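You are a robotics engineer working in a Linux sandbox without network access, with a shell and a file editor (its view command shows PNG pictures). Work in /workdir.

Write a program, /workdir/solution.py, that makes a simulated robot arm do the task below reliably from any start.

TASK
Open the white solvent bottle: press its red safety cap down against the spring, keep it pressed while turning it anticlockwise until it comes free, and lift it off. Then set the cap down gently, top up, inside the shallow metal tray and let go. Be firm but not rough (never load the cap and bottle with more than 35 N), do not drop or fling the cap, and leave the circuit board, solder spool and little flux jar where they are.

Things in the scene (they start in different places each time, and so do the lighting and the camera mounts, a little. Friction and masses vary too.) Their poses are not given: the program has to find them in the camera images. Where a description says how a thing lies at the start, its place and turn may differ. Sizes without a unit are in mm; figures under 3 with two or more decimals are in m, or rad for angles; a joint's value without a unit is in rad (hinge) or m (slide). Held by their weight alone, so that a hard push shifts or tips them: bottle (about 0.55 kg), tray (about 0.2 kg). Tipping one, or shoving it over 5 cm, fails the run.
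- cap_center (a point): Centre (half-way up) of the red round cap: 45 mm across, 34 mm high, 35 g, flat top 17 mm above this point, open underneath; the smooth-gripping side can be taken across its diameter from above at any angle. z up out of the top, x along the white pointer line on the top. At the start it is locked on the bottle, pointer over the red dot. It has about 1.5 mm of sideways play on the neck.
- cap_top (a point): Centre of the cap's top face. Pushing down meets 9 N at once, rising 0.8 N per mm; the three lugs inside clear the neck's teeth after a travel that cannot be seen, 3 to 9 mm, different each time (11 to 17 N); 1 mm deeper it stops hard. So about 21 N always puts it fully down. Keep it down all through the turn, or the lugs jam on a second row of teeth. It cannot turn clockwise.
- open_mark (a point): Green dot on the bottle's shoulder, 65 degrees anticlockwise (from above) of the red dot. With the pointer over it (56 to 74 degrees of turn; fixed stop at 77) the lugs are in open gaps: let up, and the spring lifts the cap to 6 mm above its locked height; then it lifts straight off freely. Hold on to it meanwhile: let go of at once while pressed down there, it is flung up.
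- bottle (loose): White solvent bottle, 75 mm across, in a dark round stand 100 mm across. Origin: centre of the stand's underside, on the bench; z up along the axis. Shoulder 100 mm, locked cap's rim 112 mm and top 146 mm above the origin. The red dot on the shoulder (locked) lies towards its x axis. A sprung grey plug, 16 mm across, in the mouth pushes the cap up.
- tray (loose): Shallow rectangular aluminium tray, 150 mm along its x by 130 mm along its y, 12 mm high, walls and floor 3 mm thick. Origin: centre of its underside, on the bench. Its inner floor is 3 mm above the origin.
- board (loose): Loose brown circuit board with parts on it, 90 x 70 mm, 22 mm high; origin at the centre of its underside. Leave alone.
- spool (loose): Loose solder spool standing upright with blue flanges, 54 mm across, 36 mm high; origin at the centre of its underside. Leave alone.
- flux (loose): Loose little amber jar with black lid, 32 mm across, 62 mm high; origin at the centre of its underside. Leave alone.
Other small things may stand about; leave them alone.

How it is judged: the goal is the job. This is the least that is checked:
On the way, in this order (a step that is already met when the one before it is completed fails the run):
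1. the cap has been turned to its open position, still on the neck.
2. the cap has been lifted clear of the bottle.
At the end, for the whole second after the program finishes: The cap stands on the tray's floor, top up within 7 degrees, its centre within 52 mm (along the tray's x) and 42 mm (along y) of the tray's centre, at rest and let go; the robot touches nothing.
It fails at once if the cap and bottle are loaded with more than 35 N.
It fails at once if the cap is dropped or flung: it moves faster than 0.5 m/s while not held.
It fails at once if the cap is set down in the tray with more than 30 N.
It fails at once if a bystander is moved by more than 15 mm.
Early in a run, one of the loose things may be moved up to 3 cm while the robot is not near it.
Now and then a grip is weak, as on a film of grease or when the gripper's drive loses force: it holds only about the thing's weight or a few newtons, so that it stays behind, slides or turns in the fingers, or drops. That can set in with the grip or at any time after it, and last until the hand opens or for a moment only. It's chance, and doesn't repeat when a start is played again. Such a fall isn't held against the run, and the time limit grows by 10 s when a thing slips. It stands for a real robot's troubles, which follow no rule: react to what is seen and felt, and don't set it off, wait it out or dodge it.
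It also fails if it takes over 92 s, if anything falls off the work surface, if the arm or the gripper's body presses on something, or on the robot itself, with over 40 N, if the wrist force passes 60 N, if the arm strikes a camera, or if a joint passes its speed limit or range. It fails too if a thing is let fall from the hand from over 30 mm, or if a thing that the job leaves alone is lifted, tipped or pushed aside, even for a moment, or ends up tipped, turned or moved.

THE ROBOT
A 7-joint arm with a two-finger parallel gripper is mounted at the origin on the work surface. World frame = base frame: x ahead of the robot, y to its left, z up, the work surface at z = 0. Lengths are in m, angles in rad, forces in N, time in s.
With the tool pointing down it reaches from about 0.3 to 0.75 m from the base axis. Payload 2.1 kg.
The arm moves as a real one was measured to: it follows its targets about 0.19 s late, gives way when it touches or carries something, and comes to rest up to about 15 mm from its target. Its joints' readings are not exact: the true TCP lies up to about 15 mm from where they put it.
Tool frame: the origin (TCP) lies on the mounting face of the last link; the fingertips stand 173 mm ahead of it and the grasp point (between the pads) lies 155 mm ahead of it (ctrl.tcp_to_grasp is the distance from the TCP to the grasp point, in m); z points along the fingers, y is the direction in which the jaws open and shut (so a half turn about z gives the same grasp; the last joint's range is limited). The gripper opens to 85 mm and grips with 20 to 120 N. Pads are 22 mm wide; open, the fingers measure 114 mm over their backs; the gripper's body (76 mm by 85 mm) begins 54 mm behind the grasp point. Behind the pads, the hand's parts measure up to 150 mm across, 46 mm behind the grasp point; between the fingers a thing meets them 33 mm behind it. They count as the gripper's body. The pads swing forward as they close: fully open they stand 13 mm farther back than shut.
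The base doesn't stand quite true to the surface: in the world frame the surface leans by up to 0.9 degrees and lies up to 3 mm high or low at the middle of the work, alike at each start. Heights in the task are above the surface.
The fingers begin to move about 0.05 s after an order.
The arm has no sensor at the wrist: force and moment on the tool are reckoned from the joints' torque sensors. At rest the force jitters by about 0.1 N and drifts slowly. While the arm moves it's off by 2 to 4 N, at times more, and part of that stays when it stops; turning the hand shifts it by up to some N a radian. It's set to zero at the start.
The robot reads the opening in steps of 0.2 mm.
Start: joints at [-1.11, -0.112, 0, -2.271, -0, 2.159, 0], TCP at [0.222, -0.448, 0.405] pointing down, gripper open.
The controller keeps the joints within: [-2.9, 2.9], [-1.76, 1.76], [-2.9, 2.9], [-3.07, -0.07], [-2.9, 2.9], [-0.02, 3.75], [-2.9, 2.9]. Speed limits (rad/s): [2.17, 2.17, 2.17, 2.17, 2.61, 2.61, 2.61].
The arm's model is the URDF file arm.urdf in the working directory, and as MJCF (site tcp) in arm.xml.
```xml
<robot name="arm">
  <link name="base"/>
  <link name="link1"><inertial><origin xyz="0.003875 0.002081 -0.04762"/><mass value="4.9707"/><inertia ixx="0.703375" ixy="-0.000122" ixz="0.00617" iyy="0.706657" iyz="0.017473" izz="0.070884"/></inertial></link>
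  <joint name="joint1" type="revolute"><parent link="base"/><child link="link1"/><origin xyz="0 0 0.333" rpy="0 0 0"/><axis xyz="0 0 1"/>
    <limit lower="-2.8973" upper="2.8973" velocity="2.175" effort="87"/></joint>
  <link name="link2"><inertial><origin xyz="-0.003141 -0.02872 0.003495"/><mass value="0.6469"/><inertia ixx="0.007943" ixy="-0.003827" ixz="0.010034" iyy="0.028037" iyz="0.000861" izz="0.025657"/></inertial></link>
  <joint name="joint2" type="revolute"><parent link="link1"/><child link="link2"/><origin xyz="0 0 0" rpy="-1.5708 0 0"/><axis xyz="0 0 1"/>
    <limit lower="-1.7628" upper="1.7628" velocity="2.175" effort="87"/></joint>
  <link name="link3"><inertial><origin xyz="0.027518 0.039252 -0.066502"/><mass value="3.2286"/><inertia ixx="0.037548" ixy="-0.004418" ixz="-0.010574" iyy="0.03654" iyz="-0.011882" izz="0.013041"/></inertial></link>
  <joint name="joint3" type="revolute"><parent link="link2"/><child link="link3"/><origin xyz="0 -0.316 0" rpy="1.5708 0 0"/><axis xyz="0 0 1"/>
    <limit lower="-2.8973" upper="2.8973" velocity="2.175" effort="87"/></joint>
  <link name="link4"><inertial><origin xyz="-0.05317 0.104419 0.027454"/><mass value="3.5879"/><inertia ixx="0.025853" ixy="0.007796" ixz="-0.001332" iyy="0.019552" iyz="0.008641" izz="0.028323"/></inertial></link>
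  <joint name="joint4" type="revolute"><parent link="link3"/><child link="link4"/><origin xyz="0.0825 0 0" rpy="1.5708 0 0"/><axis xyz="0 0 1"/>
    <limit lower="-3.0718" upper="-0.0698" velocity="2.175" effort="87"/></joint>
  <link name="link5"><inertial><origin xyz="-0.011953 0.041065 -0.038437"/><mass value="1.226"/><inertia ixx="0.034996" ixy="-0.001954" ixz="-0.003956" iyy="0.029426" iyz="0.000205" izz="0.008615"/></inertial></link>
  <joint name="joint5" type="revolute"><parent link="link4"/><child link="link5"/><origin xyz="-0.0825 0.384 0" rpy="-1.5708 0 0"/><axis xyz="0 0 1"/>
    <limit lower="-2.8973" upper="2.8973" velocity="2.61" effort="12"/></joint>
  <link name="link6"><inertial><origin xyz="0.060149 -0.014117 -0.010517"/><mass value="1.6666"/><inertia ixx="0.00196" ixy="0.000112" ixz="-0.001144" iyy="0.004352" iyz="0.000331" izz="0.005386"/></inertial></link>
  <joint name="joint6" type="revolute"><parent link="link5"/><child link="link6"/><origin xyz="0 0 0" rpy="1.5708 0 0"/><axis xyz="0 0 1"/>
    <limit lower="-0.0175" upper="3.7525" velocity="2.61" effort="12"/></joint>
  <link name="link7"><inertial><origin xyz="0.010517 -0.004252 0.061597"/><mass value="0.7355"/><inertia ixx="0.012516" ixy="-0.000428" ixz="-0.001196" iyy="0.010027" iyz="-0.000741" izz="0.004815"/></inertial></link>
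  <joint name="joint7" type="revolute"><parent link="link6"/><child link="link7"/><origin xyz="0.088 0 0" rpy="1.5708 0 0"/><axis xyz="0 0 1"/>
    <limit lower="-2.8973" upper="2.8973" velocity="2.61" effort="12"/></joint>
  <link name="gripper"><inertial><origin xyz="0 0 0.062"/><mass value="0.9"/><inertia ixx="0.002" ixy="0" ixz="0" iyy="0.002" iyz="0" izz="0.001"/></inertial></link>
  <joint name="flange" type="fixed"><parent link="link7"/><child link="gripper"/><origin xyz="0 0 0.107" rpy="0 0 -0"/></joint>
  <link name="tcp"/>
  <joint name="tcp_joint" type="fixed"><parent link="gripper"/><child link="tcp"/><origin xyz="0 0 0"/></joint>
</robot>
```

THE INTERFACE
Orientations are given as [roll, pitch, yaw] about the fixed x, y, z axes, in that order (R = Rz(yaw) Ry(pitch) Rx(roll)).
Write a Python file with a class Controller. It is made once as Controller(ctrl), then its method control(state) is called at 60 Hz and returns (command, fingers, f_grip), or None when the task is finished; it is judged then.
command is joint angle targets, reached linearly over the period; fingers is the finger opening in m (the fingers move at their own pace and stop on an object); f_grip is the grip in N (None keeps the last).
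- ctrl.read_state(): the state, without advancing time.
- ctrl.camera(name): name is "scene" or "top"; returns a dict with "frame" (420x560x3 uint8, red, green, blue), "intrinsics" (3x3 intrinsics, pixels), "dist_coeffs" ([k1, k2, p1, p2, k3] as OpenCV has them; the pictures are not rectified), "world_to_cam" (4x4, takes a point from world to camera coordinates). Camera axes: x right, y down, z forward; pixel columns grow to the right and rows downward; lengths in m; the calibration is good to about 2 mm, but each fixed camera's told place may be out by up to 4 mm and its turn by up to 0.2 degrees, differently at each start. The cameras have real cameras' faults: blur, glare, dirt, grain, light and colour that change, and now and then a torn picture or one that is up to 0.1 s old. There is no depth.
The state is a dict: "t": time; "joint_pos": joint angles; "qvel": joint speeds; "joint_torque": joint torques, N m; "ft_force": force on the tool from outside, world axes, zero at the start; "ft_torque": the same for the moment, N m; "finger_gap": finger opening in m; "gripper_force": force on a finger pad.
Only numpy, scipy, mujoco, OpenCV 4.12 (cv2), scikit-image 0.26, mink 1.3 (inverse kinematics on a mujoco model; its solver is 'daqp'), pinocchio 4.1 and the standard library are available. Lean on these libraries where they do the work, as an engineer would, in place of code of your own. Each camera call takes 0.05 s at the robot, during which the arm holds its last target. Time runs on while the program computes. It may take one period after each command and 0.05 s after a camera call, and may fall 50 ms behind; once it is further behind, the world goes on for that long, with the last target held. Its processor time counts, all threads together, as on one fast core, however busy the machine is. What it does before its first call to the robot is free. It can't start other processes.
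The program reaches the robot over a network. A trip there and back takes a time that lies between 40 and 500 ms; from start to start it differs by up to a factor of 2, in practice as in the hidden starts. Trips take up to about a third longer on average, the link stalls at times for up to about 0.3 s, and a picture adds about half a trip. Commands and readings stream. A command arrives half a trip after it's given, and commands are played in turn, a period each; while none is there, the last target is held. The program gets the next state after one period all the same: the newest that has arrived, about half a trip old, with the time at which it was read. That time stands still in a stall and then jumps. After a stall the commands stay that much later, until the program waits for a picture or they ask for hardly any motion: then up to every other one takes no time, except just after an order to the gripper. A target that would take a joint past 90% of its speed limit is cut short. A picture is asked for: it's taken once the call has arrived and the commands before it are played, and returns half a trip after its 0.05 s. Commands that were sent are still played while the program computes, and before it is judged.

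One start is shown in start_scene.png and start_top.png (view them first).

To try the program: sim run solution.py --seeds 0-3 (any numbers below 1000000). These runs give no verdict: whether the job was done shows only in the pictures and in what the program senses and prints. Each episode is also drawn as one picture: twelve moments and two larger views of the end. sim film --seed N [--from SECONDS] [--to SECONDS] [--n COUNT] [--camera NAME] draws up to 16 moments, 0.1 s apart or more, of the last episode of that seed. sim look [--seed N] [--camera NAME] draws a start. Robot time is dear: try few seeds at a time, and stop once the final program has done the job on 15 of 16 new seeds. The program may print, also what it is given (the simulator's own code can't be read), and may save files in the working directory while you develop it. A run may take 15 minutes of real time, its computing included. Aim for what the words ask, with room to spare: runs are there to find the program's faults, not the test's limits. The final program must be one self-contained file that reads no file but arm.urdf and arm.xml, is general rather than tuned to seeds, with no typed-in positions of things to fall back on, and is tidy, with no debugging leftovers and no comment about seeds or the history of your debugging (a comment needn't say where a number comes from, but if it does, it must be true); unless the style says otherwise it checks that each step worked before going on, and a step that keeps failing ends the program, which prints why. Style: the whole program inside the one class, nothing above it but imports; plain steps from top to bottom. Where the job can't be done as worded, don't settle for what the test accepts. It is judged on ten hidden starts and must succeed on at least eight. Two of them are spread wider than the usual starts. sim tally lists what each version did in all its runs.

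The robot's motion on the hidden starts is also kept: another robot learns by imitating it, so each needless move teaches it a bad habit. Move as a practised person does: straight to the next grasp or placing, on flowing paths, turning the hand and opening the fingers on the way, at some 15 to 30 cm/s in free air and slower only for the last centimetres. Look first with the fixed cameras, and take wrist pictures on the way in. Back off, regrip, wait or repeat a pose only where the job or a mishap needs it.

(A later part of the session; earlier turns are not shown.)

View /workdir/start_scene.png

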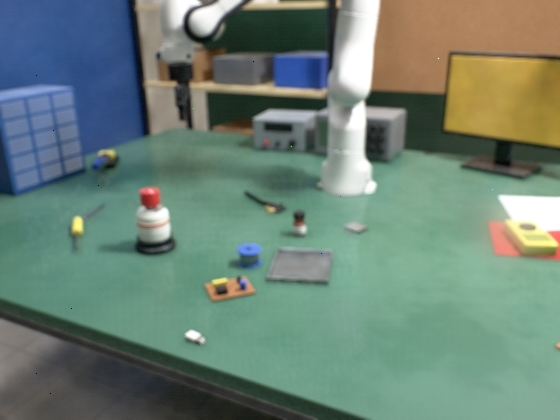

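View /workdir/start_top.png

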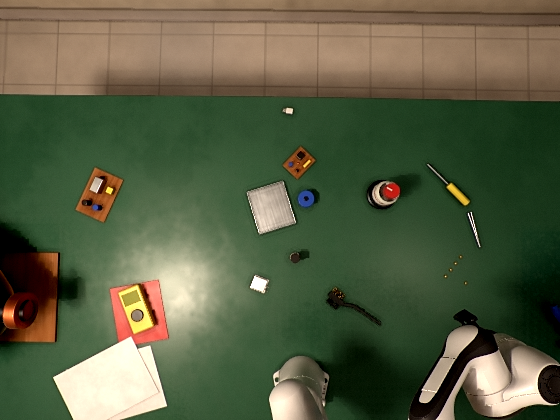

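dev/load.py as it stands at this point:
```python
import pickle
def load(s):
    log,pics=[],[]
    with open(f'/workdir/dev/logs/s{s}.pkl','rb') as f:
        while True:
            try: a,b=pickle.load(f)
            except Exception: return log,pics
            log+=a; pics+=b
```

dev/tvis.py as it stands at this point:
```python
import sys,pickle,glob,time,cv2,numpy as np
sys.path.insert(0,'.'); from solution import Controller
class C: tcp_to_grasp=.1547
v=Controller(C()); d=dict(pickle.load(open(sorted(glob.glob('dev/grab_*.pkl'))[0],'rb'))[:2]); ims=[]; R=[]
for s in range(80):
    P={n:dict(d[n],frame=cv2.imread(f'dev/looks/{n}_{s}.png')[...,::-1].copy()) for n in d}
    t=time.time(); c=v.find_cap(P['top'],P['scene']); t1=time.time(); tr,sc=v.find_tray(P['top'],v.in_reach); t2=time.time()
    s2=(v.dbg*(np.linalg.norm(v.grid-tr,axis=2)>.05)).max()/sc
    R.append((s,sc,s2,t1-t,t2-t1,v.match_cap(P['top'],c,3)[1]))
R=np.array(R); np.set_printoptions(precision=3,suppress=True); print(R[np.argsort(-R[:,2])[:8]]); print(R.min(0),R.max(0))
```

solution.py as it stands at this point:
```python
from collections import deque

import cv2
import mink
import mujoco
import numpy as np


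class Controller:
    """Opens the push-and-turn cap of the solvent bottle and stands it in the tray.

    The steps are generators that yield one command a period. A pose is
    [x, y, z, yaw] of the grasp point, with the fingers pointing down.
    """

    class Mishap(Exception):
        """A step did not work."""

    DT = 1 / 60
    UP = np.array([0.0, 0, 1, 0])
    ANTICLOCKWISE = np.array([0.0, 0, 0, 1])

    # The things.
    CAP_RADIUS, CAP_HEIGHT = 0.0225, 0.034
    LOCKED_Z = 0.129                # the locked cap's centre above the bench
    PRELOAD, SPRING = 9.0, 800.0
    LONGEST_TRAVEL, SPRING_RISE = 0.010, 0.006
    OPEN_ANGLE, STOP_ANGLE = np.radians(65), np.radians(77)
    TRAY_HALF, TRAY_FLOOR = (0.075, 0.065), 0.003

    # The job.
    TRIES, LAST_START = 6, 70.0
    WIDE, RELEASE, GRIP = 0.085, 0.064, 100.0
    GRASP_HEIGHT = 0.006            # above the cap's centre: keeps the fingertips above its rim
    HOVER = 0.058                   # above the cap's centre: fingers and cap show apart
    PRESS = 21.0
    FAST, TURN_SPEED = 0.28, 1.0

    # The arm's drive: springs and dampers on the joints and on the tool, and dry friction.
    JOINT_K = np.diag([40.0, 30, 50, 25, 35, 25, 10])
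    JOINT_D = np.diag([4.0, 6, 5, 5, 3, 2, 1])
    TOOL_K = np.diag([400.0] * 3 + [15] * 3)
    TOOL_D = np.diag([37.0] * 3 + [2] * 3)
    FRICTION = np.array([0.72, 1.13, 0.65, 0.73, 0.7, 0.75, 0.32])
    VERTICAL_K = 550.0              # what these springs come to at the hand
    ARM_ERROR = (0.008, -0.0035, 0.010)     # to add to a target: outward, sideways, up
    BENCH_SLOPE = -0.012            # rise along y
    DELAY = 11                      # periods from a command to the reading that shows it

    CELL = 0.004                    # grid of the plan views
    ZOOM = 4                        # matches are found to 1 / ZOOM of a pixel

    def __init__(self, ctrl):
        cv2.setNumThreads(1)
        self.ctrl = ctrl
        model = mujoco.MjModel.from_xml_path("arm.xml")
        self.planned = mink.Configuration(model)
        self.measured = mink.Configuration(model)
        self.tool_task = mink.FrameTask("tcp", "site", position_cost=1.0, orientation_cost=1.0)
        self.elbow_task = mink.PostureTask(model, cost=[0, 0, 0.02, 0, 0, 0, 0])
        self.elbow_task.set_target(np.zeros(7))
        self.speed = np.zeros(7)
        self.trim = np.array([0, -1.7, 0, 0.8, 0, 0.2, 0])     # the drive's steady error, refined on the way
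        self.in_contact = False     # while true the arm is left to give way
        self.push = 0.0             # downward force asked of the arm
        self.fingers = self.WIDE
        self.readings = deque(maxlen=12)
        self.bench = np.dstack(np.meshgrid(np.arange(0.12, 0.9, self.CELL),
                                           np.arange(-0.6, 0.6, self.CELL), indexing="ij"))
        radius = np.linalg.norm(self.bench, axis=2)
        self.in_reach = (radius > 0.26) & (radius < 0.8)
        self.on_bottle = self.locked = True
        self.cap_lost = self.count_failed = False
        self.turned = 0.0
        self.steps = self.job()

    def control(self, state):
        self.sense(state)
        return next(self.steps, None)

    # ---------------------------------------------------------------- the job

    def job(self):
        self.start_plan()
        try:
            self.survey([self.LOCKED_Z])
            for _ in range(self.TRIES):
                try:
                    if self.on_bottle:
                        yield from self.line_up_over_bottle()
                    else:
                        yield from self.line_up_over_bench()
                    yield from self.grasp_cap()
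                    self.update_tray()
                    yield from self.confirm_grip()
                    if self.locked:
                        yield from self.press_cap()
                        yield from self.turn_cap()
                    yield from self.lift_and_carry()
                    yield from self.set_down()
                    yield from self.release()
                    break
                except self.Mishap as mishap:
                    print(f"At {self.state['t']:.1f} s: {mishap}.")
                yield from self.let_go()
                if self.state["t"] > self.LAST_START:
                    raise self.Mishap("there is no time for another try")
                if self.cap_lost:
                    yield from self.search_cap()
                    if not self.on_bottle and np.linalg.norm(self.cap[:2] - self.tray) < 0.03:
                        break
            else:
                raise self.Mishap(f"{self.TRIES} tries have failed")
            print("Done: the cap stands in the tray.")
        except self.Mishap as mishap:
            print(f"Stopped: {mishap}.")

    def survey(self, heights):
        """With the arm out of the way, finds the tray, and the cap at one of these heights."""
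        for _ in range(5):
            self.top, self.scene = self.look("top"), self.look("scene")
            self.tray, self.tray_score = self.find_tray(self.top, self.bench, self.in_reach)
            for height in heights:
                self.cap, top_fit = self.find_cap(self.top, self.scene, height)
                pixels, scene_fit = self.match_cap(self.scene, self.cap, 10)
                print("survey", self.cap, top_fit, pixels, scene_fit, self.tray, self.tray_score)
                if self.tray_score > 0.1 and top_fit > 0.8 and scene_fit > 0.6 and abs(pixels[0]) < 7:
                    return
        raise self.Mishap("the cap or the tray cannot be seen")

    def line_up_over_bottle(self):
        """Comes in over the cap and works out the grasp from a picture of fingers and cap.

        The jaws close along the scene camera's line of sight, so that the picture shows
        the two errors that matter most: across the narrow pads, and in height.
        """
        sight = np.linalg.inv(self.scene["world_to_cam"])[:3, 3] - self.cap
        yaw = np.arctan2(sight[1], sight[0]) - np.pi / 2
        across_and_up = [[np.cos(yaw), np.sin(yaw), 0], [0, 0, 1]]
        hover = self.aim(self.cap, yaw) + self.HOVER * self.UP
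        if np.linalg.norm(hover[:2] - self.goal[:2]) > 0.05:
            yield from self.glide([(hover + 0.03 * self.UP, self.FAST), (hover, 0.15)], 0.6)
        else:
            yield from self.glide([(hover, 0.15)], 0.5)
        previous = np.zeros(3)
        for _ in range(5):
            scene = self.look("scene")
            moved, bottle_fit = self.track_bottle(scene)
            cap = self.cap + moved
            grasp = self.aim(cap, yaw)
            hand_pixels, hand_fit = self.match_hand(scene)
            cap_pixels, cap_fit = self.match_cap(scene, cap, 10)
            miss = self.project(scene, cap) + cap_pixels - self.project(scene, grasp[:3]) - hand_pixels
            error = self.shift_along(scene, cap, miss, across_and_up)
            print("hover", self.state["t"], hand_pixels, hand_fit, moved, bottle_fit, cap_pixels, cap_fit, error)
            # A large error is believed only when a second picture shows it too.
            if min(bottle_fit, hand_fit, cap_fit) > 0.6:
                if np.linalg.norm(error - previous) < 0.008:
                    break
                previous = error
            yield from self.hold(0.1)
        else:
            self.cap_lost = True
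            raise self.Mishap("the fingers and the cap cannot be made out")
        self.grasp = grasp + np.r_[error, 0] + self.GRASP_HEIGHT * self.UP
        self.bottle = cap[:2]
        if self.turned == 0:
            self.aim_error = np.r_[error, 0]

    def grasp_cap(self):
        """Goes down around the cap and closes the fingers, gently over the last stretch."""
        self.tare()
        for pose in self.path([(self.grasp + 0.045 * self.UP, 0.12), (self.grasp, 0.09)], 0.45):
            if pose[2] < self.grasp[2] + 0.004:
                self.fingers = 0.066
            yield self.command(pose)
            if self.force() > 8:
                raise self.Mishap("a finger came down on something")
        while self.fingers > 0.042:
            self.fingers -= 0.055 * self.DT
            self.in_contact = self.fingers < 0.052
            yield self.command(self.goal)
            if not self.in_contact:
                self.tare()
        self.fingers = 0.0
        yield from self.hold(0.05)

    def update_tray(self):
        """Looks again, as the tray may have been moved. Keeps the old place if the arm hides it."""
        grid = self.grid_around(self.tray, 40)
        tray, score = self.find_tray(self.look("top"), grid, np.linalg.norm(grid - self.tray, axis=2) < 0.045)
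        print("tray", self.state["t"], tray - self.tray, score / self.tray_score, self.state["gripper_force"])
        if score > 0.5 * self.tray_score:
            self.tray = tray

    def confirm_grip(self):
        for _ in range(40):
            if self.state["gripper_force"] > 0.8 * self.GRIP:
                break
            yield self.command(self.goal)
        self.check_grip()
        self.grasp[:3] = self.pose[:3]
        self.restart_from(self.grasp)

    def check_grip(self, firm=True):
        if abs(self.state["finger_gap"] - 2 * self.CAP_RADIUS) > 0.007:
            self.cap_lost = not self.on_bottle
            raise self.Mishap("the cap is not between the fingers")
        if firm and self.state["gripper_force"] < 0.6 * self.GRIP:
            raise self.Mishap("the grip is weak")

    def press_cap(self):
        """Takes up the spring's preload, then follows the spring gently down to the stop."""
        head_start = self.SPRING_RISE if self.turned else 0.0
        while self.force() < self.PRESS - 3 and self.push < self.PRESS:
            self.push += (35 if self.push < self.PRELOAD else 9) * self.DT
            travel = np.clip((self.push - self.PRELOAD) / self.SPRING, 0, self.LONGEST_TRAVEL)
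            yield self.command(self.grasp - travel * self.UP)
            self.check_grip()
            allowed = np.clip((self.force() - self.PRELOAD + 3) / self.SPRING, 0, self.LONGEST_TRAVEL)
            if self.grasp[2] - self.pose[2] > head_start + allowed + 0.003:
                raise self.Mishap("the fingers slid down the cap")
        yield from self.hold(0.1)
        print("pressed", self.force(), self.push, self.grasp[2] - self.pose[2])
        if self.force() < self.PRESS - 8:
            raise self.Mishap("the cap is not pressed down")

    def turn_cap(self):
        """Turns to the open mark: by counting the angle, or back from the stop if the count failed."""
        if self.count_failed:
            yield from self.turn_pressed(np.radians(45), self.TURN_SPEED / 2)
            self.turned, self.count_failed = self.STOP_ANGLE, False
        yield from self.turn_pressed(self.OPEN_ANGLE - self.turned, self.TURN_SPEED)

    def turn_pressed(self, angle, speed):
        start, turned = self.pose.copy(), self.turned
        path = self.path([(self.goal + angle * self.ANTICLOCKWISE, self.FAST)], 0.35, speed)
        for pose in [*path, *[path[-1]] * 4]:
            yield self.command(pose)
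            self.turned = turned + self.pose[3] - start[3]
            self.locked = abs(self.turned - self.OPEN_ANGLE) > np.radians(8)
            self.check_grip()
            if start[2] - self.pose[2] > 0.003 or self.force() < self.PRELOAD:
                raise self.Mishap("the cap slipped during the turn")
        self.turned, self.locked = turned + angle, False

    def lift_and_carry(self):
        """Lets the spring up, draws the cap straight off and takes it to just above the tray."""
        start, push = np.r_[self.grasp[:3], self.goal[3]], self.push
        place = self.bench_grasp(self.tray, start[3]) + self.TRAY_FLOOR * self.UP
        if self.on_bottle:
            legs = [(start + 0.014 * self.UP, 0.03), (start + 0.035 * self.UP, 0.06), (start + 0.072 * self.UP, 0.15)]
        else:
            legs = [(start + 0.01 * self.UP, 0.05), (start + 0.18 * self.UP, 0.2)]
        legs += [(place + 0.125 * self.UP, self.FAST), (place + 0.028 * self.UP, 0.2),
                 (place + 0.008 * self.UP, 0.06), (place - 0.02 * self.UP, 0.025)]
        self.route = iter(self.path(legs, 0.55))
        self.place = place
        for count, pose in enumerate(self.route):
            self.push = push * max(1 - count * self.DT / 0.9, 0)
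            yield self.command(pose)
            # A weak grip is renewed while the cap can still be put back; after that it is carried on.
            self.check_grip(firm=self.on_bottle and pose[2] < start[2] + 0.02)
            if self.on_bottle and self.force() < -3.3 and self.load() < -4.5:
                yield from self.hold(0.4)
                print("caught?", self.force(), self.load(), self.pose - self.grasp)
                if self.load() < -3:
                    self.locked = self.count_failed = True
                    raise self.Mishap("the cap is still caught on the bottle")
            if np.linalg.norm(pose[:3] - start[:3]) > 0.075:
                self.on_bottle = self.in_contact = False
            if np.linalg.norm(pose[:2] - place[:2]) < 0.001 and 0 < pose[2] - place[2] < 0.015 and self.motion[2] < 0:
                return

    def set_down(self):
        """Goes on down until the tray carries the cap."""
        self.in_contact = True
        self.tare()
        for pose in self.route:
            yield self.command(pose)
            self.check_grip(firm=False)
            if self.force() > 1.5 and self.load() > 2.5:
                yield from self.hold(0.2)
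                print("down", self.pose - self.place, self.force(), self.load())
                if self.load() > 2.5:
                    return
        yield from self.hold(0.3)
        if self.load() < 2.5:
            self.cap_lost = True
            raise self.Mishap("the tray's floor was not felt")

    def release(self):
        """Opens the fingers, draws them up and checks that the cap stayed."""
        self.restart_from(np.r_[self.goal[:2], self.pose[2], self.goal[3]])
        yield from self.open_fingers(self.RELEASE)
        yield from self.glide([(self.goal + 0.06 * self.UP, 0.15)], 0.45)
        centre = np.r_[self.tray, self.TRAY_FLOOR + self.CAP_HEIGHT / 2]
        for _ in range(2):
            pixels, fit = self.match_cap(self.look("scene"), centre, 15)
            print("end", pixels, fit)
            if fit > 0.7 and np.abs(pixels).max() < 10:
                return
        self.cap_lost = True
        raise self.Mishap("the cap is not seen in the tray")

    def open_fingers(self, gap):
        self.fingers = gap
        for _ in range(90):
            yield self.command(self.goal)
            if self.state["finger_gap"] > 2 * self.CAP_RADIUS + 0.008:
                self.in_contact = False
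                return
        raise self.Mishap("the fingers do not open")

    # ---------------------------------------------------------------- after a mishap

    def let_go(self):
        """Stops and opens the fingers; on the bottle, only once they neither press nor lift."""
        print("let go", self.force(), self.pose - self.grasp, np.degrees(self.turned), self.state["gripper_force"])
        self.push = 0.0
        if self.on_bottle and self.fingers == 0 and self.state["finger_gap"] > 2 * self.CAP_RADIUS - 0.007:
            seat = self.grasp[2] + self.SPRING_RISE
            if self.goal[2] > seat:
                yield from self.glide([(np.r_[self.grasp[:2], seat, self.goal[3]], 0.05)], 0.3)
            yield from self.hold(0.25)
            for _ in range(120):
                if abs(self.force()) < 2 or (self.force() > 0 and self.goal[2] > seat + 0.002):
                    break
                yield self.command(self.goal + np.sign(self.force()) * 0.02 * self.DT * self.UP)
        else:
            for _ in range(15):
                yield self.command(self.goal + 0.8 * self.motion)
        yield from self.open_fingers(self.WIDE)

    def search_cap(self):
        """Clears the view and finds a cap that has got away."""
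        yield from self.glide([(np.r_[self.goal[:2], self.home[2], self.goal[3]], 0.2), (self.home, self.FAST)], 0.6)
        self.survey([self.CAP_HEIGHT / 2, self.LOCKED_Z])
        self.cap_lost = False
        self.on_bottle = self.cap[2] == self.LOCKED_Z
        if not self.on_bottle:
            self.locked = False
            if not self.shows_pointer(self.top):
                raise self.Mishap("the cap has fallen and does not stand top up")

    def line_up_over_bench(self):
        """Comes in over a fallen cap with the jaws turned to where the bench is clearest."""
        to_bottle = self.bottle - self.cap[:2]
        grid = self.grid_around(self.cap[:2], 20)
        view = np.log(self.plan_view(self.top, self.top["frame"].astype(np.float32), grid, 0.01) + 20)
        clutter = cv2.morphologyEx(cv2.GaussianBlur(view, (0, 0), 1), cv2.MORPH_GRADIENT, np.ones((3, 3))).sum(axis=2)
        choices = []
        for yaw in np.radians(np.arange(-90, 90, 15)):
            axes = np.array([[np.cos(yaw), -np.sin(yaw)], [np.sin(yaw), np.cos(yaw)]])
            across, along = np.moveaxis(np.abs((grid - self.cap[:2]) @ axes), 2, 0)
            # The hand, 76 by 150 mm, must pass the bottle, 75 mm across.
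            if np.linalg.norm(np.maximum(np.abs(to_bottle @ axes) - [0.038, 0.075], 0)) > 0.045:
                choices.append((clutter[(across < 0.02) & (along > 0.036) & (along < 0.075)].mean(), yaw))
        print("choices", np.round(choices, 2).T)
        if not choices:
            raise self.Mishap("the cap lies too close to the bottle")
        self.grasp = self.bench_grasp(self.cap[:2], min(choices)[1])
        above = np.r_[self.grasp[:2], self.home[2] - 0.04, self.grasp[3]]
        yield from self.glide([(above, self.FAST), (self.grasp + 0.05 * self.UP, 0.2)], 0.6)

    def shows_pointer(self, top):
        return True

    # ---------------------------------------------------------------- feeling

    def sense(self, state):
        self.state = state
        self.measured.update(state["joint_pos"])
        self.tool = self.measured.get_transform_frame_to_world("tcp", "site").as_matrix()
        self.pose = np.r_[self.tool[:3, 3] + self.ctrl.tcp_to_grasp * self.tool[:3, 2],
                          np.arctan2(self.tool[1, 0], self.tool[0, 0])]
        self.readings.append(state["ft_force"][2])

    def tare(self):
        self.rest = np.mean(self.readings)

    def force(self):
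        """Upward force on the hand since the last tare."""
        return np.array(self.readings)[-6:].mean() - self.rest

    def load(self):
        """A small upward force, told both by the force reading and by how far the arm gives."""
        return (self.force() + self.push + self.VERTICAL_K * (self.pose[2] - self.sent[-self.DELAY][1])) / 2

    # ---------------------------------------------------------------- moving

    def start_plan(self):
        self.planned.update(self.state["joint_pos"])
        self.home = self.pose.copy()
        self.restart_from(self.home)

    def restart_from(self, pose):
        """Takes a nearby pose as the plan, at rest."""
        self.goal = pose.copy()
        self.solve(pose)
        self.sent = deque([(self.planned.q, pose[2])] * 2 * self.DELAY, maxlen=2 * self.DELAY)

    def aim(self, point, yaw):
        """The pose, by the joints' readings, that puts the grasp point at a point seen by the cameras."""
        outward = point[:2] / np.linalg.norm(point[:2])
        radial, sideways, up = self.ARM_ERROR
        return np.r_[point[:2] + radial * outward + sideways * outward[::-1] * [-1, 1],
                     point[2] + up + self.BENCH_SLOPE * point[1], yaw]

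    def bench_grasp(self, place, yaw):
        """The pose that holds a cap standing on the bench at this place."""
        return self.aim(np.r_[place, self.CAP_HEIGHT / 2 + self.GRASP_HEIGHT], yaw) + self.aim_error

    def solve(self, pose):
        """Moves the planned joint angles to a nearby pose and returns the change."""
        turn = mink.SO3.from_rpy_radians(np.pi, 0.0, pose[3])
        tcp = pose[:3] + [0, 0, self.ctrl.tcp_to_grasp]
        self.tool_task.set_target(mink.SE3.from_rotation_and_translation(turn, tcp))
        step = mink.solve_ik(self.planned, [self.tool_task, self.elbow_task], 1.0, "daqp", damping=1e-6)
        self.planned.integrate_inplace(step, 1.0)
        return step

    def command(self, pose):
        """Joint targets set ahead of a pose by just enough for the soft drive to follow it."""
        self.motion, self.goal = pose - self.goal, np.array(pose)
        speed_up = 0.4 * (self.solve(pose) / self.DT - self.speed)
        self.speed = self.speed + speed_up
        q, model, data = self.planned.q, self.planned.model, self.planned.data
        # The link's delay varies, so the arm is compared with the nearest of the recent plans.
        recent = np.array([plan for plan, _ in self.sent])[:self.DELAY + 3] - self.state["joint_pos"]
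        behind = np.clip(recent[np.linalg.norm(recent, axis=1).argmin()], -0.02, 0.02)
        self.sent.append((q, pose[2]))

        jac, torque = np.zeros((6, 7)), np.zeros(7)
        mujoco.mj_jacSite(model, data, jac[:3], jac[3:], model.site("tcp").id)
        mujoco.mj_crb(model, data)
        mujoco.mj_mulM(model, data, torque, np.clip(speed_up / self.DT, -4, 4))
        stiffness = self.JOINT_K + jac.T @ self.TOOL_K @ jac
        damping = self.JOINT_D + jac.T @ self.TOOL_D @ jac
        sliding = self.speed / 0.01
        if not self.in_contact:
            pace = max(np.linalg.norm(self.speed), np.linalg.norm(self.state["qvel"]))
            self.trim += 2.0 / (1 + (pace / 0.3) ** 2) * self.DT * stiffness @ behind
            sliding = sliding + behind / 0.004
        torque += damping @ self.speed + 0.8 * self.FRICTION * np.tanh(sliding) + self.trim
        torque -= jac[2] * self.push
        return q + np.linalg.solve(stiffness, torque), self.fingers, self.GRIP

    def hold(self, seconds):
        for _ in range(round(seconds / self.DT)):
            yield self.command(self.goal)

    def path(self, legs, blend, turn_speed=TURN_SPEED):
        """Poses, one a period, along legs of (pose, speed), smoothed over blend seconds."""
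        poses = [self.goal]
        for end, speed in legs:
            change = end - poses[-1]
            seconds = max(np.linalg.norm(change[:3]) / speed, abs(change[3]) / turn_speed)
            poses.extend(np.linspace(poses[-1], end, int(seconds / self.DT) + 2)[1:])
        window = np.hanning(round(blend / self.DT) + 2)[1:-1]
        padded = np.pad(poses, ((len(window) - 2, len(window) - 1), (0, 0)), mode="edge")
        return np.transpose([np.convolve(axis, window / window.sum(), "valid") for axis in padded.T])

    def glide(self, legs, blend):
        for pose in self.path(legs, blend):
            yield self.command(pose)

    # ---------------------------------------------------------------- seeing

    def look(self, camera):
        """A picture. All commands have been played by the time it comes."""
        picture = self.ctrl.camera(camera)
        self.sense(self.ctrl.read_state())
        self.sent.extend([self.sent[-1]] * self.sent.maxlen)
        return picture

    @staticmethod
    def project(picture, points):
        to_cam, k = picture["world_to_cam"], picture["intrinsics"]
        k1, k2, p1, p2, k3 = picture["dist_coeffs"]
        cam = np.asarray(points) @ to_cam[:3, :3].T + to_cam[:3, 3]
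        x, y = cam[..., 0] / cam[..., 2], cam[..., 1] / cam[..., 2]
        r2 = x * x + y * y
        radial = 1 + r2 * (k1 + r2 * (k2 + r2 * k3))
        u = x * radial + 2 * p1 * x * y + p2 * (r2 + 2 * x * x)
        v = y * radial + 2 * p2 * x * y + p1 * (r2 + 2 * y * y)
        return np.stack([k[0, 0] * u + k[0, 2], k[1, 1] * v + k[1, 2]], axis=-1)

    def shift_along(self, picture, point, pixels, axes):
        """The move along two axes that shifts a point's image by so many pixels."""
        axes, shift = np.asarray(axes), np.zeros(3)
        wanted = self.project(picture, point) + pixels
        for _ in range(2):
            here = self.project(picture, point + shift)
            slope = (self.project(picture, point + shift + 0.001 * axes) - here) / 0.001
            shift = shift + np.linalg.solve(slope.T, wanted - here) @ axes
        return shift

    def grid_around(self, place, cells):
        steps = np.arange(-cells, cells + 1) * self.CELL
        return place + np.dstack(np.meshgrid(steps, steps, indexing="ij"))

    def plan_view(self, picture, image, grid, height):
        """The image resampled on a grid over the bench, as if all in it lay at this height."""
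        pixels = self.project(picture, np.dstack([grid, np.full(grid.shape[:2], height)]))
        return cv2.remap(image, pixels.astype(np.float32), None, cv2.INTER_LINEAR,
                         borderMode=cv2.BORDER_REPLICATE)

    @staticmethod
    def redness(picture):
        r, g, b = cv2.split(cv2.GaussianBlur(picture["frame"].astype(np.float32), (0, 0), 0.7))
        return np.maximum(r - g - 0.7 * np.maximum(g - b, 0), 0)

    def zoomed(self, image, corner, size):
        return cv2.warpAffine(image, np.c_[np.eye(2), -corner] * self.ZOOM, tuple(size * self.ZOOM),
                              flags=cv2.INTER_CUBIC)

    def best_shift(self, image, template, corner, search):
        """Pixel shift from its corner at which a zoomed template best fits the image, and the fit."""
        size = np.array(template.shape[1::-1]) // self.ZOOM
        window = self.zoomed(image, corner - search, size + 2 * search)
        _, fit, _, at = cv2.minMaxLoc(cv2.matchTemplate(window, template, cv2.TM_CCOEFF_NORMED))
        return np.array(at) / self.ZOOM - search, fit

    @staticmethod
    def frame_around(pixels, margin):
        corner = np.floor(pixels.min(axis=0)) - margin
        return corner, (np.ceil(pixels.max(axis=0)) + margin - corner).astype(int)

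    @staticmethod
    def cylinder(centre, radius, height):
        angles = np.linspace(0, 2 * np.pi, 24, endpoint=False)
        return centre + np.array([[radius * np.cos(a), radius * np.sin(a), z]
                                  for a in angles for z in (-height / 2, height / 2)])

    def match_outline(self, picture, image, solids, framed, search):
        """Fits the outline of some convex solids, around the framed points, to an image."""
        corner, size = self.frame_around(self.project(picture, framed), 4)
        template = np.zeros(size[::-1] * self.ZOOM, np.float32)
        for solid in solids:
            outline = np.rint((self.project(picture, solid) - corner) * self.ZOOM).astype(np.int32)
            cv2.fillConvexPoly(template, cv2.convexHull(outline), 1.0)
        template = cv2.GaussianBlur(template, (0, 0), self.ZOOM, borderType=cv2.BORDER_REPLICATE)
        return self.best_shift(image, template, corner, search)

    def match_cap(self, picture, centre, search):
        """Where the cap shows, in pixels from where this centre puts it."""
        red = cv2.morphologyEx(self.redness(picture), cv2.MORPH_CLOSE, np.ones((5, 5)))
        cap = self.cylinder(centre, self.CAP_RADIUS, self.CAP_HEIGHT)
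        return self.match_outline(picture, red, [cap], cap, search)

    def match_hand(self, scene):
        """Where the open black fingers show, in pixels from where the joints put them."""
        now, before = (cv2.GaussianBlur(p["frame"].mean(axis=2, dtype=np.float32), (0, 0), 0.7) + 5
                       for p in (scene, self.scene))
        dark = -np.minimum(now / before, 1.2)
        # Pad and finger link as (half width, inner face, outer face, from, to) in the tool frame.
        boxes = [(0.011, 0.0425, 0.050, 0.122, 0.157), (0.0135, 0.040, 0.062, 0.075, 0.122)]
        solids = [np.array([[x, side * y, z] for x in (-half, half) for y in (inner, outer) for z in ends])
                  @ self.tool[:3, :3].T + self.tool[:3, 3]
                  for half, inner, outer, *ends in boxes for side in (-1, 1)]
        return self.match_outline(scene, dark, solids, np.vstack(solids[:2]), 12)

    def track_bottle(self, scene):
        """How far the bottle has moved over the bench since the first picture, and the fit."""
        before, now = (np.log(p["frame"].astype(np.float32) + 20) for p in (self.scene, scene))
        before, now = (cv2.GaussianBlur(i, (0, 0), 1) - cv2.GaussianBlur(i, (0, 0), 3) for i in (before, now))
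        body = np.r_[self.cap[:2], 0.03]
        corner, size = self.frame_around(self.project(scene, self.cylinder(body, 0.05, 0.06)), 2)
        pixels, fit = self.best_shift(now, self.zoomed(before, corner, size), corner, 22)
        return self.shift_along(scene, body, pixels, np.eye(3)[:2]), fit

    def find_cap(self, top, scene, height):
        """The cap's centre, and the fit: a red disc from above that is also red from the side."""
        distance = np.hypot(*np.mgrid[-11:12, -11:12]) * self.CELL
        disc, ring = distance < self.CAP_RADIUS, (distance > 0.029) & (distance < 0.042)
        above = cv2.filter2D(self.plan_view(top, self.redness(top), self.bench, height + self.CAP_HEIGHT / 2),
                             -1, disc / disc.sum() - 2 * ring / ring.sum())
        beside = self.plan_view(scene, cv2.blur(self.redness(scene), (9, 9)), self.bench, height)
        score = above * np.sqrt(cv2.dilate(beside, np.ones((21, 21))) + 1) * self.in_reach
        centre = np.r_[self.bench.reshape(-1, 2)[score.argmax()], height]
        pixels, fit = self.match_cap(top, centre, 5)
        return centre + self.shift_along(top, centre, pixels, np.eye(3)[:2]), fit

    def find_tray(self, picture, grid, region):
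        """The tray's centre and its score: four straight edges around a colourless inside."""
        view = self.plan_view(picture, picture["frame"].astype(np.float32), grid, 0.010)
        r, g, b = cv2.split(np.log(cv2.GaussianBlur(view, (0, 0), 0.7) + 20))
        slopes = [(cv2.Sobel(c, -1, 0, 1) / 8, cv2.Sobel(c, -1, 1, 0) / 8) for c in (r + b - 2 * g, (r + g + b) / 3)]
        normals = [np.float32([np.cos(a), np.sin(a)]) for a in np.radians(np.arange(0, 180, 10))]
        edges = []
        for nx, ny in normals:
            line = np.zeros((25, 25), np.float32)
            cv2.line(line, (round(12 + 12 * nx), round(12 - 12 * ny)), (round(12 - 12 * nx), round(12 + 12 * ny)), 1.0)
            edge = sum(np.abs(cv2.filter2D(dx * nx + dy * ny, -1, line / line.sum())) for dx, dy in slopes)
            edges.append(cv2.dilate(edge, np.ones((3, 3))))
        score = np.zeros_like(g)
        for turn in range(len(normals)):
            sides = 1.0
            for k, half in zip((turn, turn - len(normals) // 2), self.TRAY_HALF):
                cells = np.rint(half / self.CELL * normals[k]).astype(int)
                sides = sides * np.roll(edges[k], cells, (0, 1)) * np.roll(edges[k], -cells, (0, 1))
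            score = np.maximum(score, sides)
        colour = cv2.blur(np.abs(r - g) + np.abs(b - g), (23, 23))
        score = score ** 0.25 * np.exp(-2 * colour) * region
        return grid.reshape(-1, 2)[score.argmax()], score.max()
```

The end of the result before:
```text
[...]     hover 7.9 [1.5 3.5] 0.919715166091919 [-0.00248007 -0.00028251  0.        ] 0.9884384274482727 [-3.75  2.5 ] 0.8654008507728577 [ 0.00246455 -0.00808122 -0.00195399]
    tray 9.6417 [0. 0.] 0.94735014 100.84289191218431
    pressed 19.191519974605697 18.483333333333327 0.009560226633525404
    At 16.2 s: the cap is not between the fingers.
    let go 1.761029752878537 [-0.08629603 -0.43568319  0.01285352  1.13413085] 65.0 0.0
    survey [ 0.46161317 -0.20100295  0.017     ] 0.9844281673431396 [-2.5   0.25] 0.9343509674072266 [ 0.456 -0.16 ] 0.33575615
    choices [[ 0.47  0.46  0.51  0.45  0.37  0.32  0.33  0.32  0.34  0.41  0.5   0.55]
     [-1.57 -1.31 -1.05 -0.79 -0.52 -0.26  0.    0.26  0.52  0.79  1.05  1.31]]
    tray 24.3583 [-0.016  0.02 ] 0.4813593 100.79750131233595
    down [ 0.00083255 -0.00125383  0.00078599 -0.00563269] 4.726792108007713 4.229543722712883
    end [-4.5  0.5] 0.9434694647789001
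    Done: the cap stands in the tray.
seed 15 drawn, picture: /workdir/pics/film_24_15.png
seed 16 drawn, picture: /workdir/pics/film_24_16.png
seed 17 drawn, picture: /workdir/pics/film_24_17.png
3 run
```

```bash
cd /workdir; cat > dev/p6.py <<'E'
import sys,numpy as np,cv2
sys.path.insert(0,'dev');sys.path.insert(0,'.'); from load import load; from solution import Controller
class C: tcp_to_grasp=.1547
v=Controller(C()); rows=[]
for s in sys.argv[1:]:
    log,pics=load(s); k=[k for k in range(2,len(pics)-1) if pics[k][0]=='top' and pics[k+1][0]=='scene' and pics[k][3]==pics[k+1][3]]
    row=[]
    for j,h in ((0,.129),(k[0],.017)):
        c,f=v.find_cap(pics[j][1],pics[j+1][1],h)
        for p in (pics[j][1],pics[j+1][1]):
            u=np.round(v.project(p,c)); row.append(cv2.resize(cv2.getRectSubPix(p['frame'][...,::-1].copy(),(51,51),tuple(u.tolist())),None,fx=7,fy=7,interpolation=cv2.INTER_CUBIC))
    rows.append(np.hstack(row))
cv2.imwrite('dev/v.png',np.vstack(rows))
E
python dev/p6.py 15 16 17
```

View /workdir/dev/v.png

View /workdir/pics/film_24_16.png

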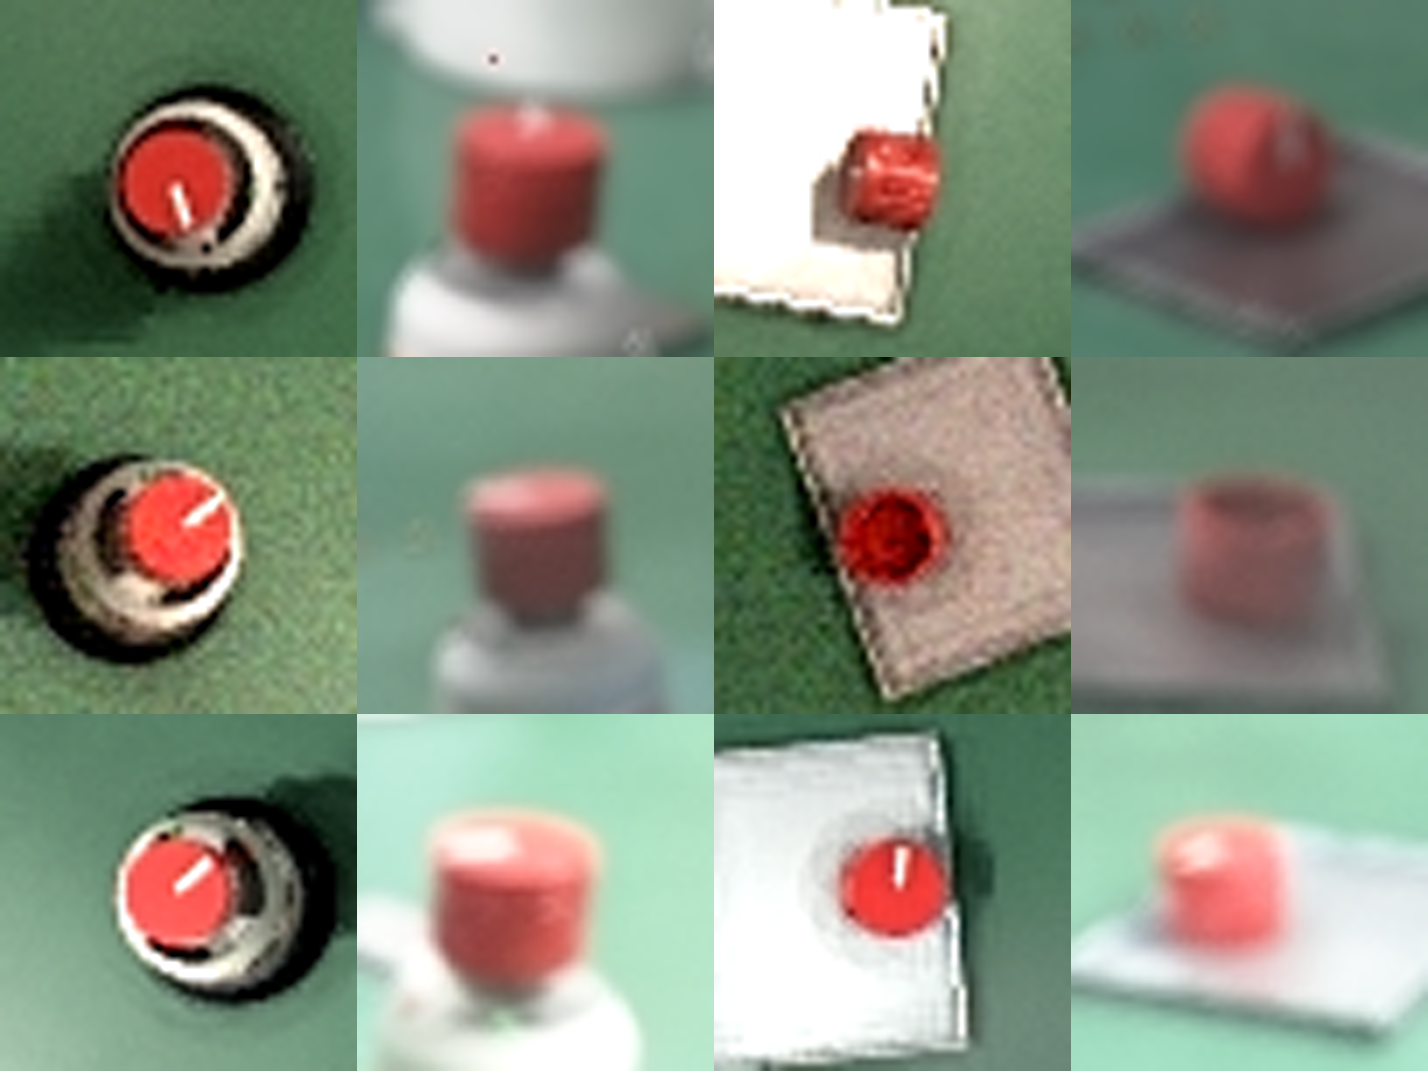

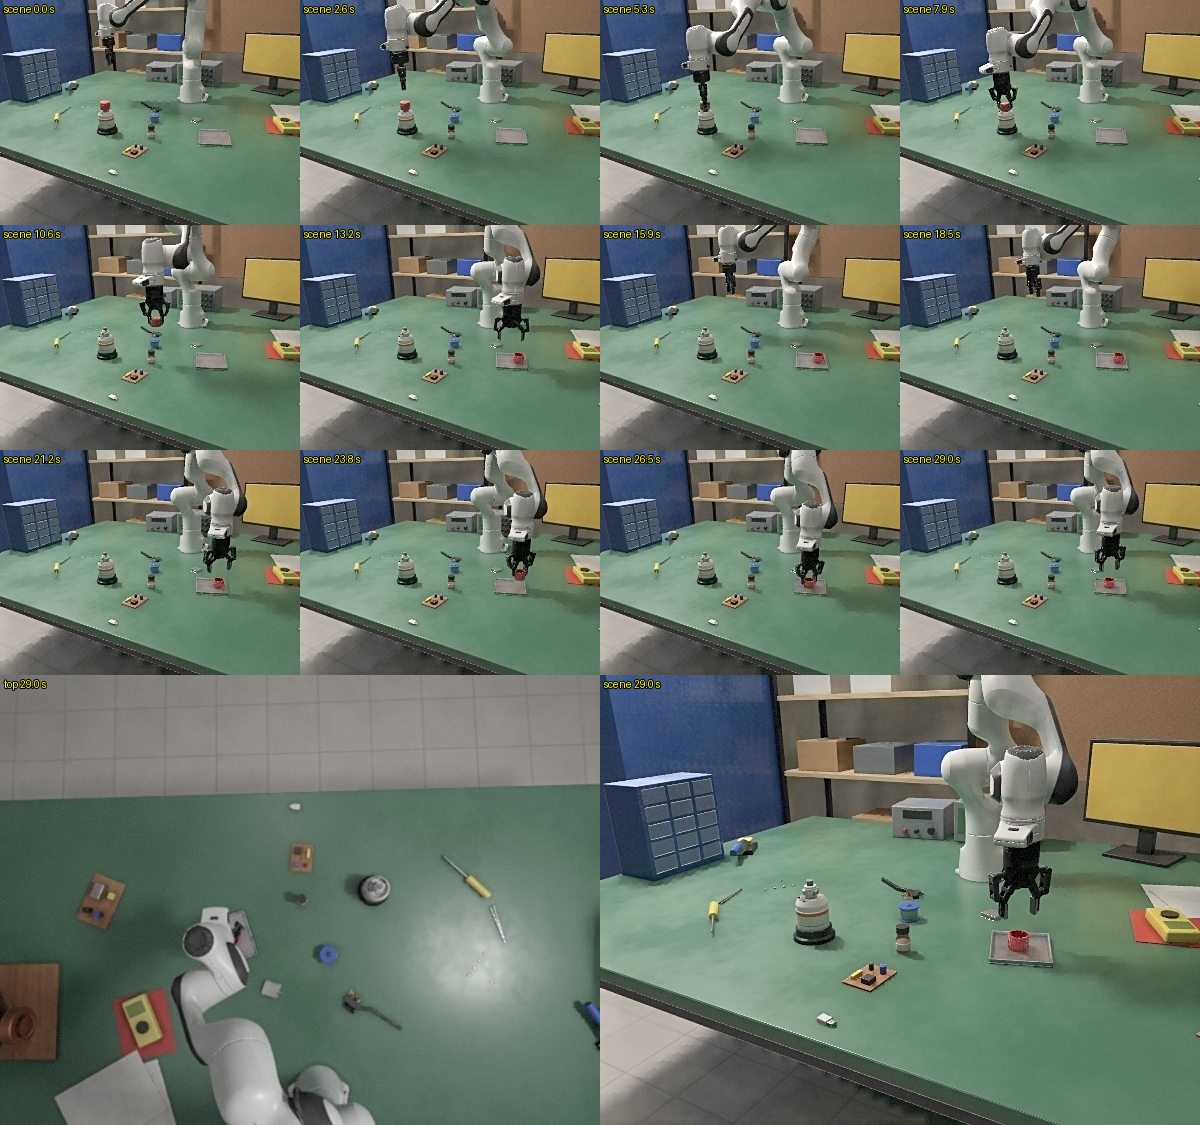

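```bash
cd /workdir; python - <<'E'
s=open('solution.py').read()
def rep(a,b):
    global s
    assert a in s,a
    s=s.replace(a,b)
rep('''            self.survey([self.LOCKED_Z])
''','''            self.survey([self.LOCKED_Z])
            in_place = False
''')
rep('''                    if self.on_bottle:
                        yield from self.line_up_over_bottle()
                    else:
                        yield from self.line_up_over_bench()
                    yield from self.grasp_cap()
                    self.update_tray()
''','''                    if not self.on_bottle:
                        yield from self.line_up_over_bench()
                    elif not in_place:
                        yield from self.line_up_over_bottle()
                    yield from self.grasp_cap()
                    if self.on_bottle:
                        self.update_tray()
''')
rep('''                yield from self.let_go()
''','''                # If the cap has not been turned yet, the grip is first renewed on the spot.
                in_place = not in_place and self.turned == 0 and self.holds_cap()
                yield from self.let_go()
''')
rep('''        for pose in self.path([(self.grasp + 0.045 * self.UP, 0.12), (self.grasp, 0.09)], 0.45):
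''','''        above = np.r_[self.grasp[:2], min(self.goal[2], self.grasp[2] + 0.045), self.grasp[3]]
        for pose in self.path([(above, 0.12), (self.grasp, 0.09)], 0.45):
''')
rep('''    def check_grip(self, firm=True):
        if abs(self.state["finger_gap"] - 2 * self.CAP_RADIUS) > 0.007:
''','''    def holds_cap(self):
        return abs(self.state["finger_gap"] - 2 * self.CAP_RADIUS) < 0.007

    def check_grip(self, firm=True):
        if not self.holds_cap():
''')
rep('''self.on_bottle and self.fingers == 0 and self.state["finger_gap"] > 2 * self.CAP_RADIUS - 0.007''','self.on_bottle and self.holds_cap()')
rep("score > 0.5 * self.tray_score","score > 0.6 * self.tray_score")
rep("-0.0035, 0.010","-0.005, 0.010")
rep("previous) < 0.008","previous) < 0.01")
rep("[self.CAP_HEIGHT / 2, self.LOCKED_Z]","[self.LOCKED_Z, self.CAP_HEIGHT / 2]")
rep("start, push = np.r_[self.grasp[:3], self.goal[3]], self.push","start, push, lowest = np.r_[self.grasp[:3], self.goal[3]], self.push, self.pose[2]")
rep('''            if self.on_bottle and self.force() < -3.3''','''            if self.on_bottle and self.pose[2] < lowest - 0.003:
                raise self.Mishap("the fingers slid down the cap")
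            if self.on_bottle and self.force() < -3.3''')
rep("np.linalg.norm(pose[:2] - place[:2]) < 0.001 and 0 < pose[2] - place[2] < 0.015 and self.motion[2] < 0","np.linalg.norm(pose[:3] - place[:3]) < 0.015")
rep('''
    def shows_pointer(self, top):
        return True
''','')
rep("if not self.shows_pointer(self.top):","if self.match_pointer(self.top, self.cap) < 0.65:")
rep("    def match_hand(",'''    def match_pointer(self, top, centre):
        """How well the cap's upper face shows the white line from its middle to its edge."""
        offsets = self.grid_around(np.zeros(2), 12) * 0.0015 / self.CELL
        pale = self.plan_view(top, top["frame"][..., 1].astype(np.float32), centre[:2] + offsets,
                              centre[2] + self.CAP_HEIGHT / 2)
        face = np.linalg.norm(offsets, axis=2) < 0.016
        fits = []
        for angle in np.radians(np.arange(0, 360, 10)):
            heading = np.array([np.cos(angle), np.sin(angle)])
            nearest = np.outer(np.maximum(offsets[face] @ heading, 0.003), heading)
            line = np.exp(-np.sum((offsets[face] - nearest) ** 2, axis=1) / 0.003 ** 2)
            fits.append(np.corrcoef(line, pale[face])[0, 1])
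        return max(fits)

    def match_hand(''')
open('solution.py','w').write(s)
E
cat > dev/t7.py <<'E'
import sys,pickle,glob,cv2,numpy as np
sys.path.insert(0,'dev');sys.path.insert(0,'.'); from load import load; from solution import Controller
np.set_printoptions(precision=2,suppress=True,linewidth=150)
class C: tcp_to_grasp=.1547
v=Controller(C()); d=dict(pickle.load(open(sorted(glob.glob('dev/grab_*.pkl'))[0],'rb'))[:2]); R=[]
for s in range(80):
    P={n:dict(d[n],frame=cv2.imread(f'dev/looks/{n}_{s}.png')[...,::-1].copy()) for n in d}
    c,f=v.find_cap(P['top'],P['scene'],.129); R.append((f,v.match_pointer(P['top'],c),v.match_cap(P['scene'],c,45)[1]))
print('top fit, pointer, scene fit: lowest'); print(np.sort(R,0)[:6].T)
for s in (15,16,17):
    log,pics=load(s); K=[k for k in range(2,len(pics)-1) if pics[k][0]=='top' and pics[k+1][0]=='scene' and pics[k][3]==pics[k+1][3]]
    for k in K:
        c,f=v.find_cap(pics[k][1],pics[k+1][1],.017); c2,f2=v.find_cap(pics[k][1],pics[k+1][1],.129)
        print(s,'pointer %.2f'%v.match_pointer(pics[k][1],c),'as if on bottle %.2f %.2f'%(f2,v.match_cap(pics[k+1][1],c2,10)[1]))
A=[]
for s in range(2,15):
    log,pics=load(s); c,f=v.find_cap(pics[0][1],pics[1][1],.129)
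    A.append((v.match_cap(pics[-1][1],c,10)[1], v.match_cap(pics[1][1],np.r_[log[-1]['pose'][:2],.02],15)[1]))
print('fit with the cap absent (bottle, tray)'); print(np.array(A).T)
E
python dev/t7.py
```

```text
top fit, pointer, scene fit: lowest
[[0.94 0.94 0.94 0.95 0.95 0.95]
 [0.85 0.89 0.89 0.9  0.91 0.91]
 [0.74 0.77 0.8  0.83 0.84 0.84]]
15 pointer 0.43 as if on bottle 0.87 0.00
15 pointer 0.43 as if on bottle 0.84 0.00
15 pointer 0.42 as if on bottle 0.84 0.00
15 pointer 0.41 as if on bottle 0.85 0.00
15 pointer 0.41 as if on bottle 0.84 0.00
15 pointer 0.44 as if on bottle 0.85 0.00
16 pointer 0.33 as if on bottle 0.95 0.00
17 pointer 0.95 as if on bottle 0.94 0.00
fit with the cap absent (bottle, tray)
[[0.   0.15 0.06 0.24 0.09 0.16 0.   0.08 0.   0.05 0.04 0.09 0.25]
 [0.   0.46 0.71 0.15 0.32 0.58 0.   0.55 0.   0.08 0.73 0.06 0.34]]
```

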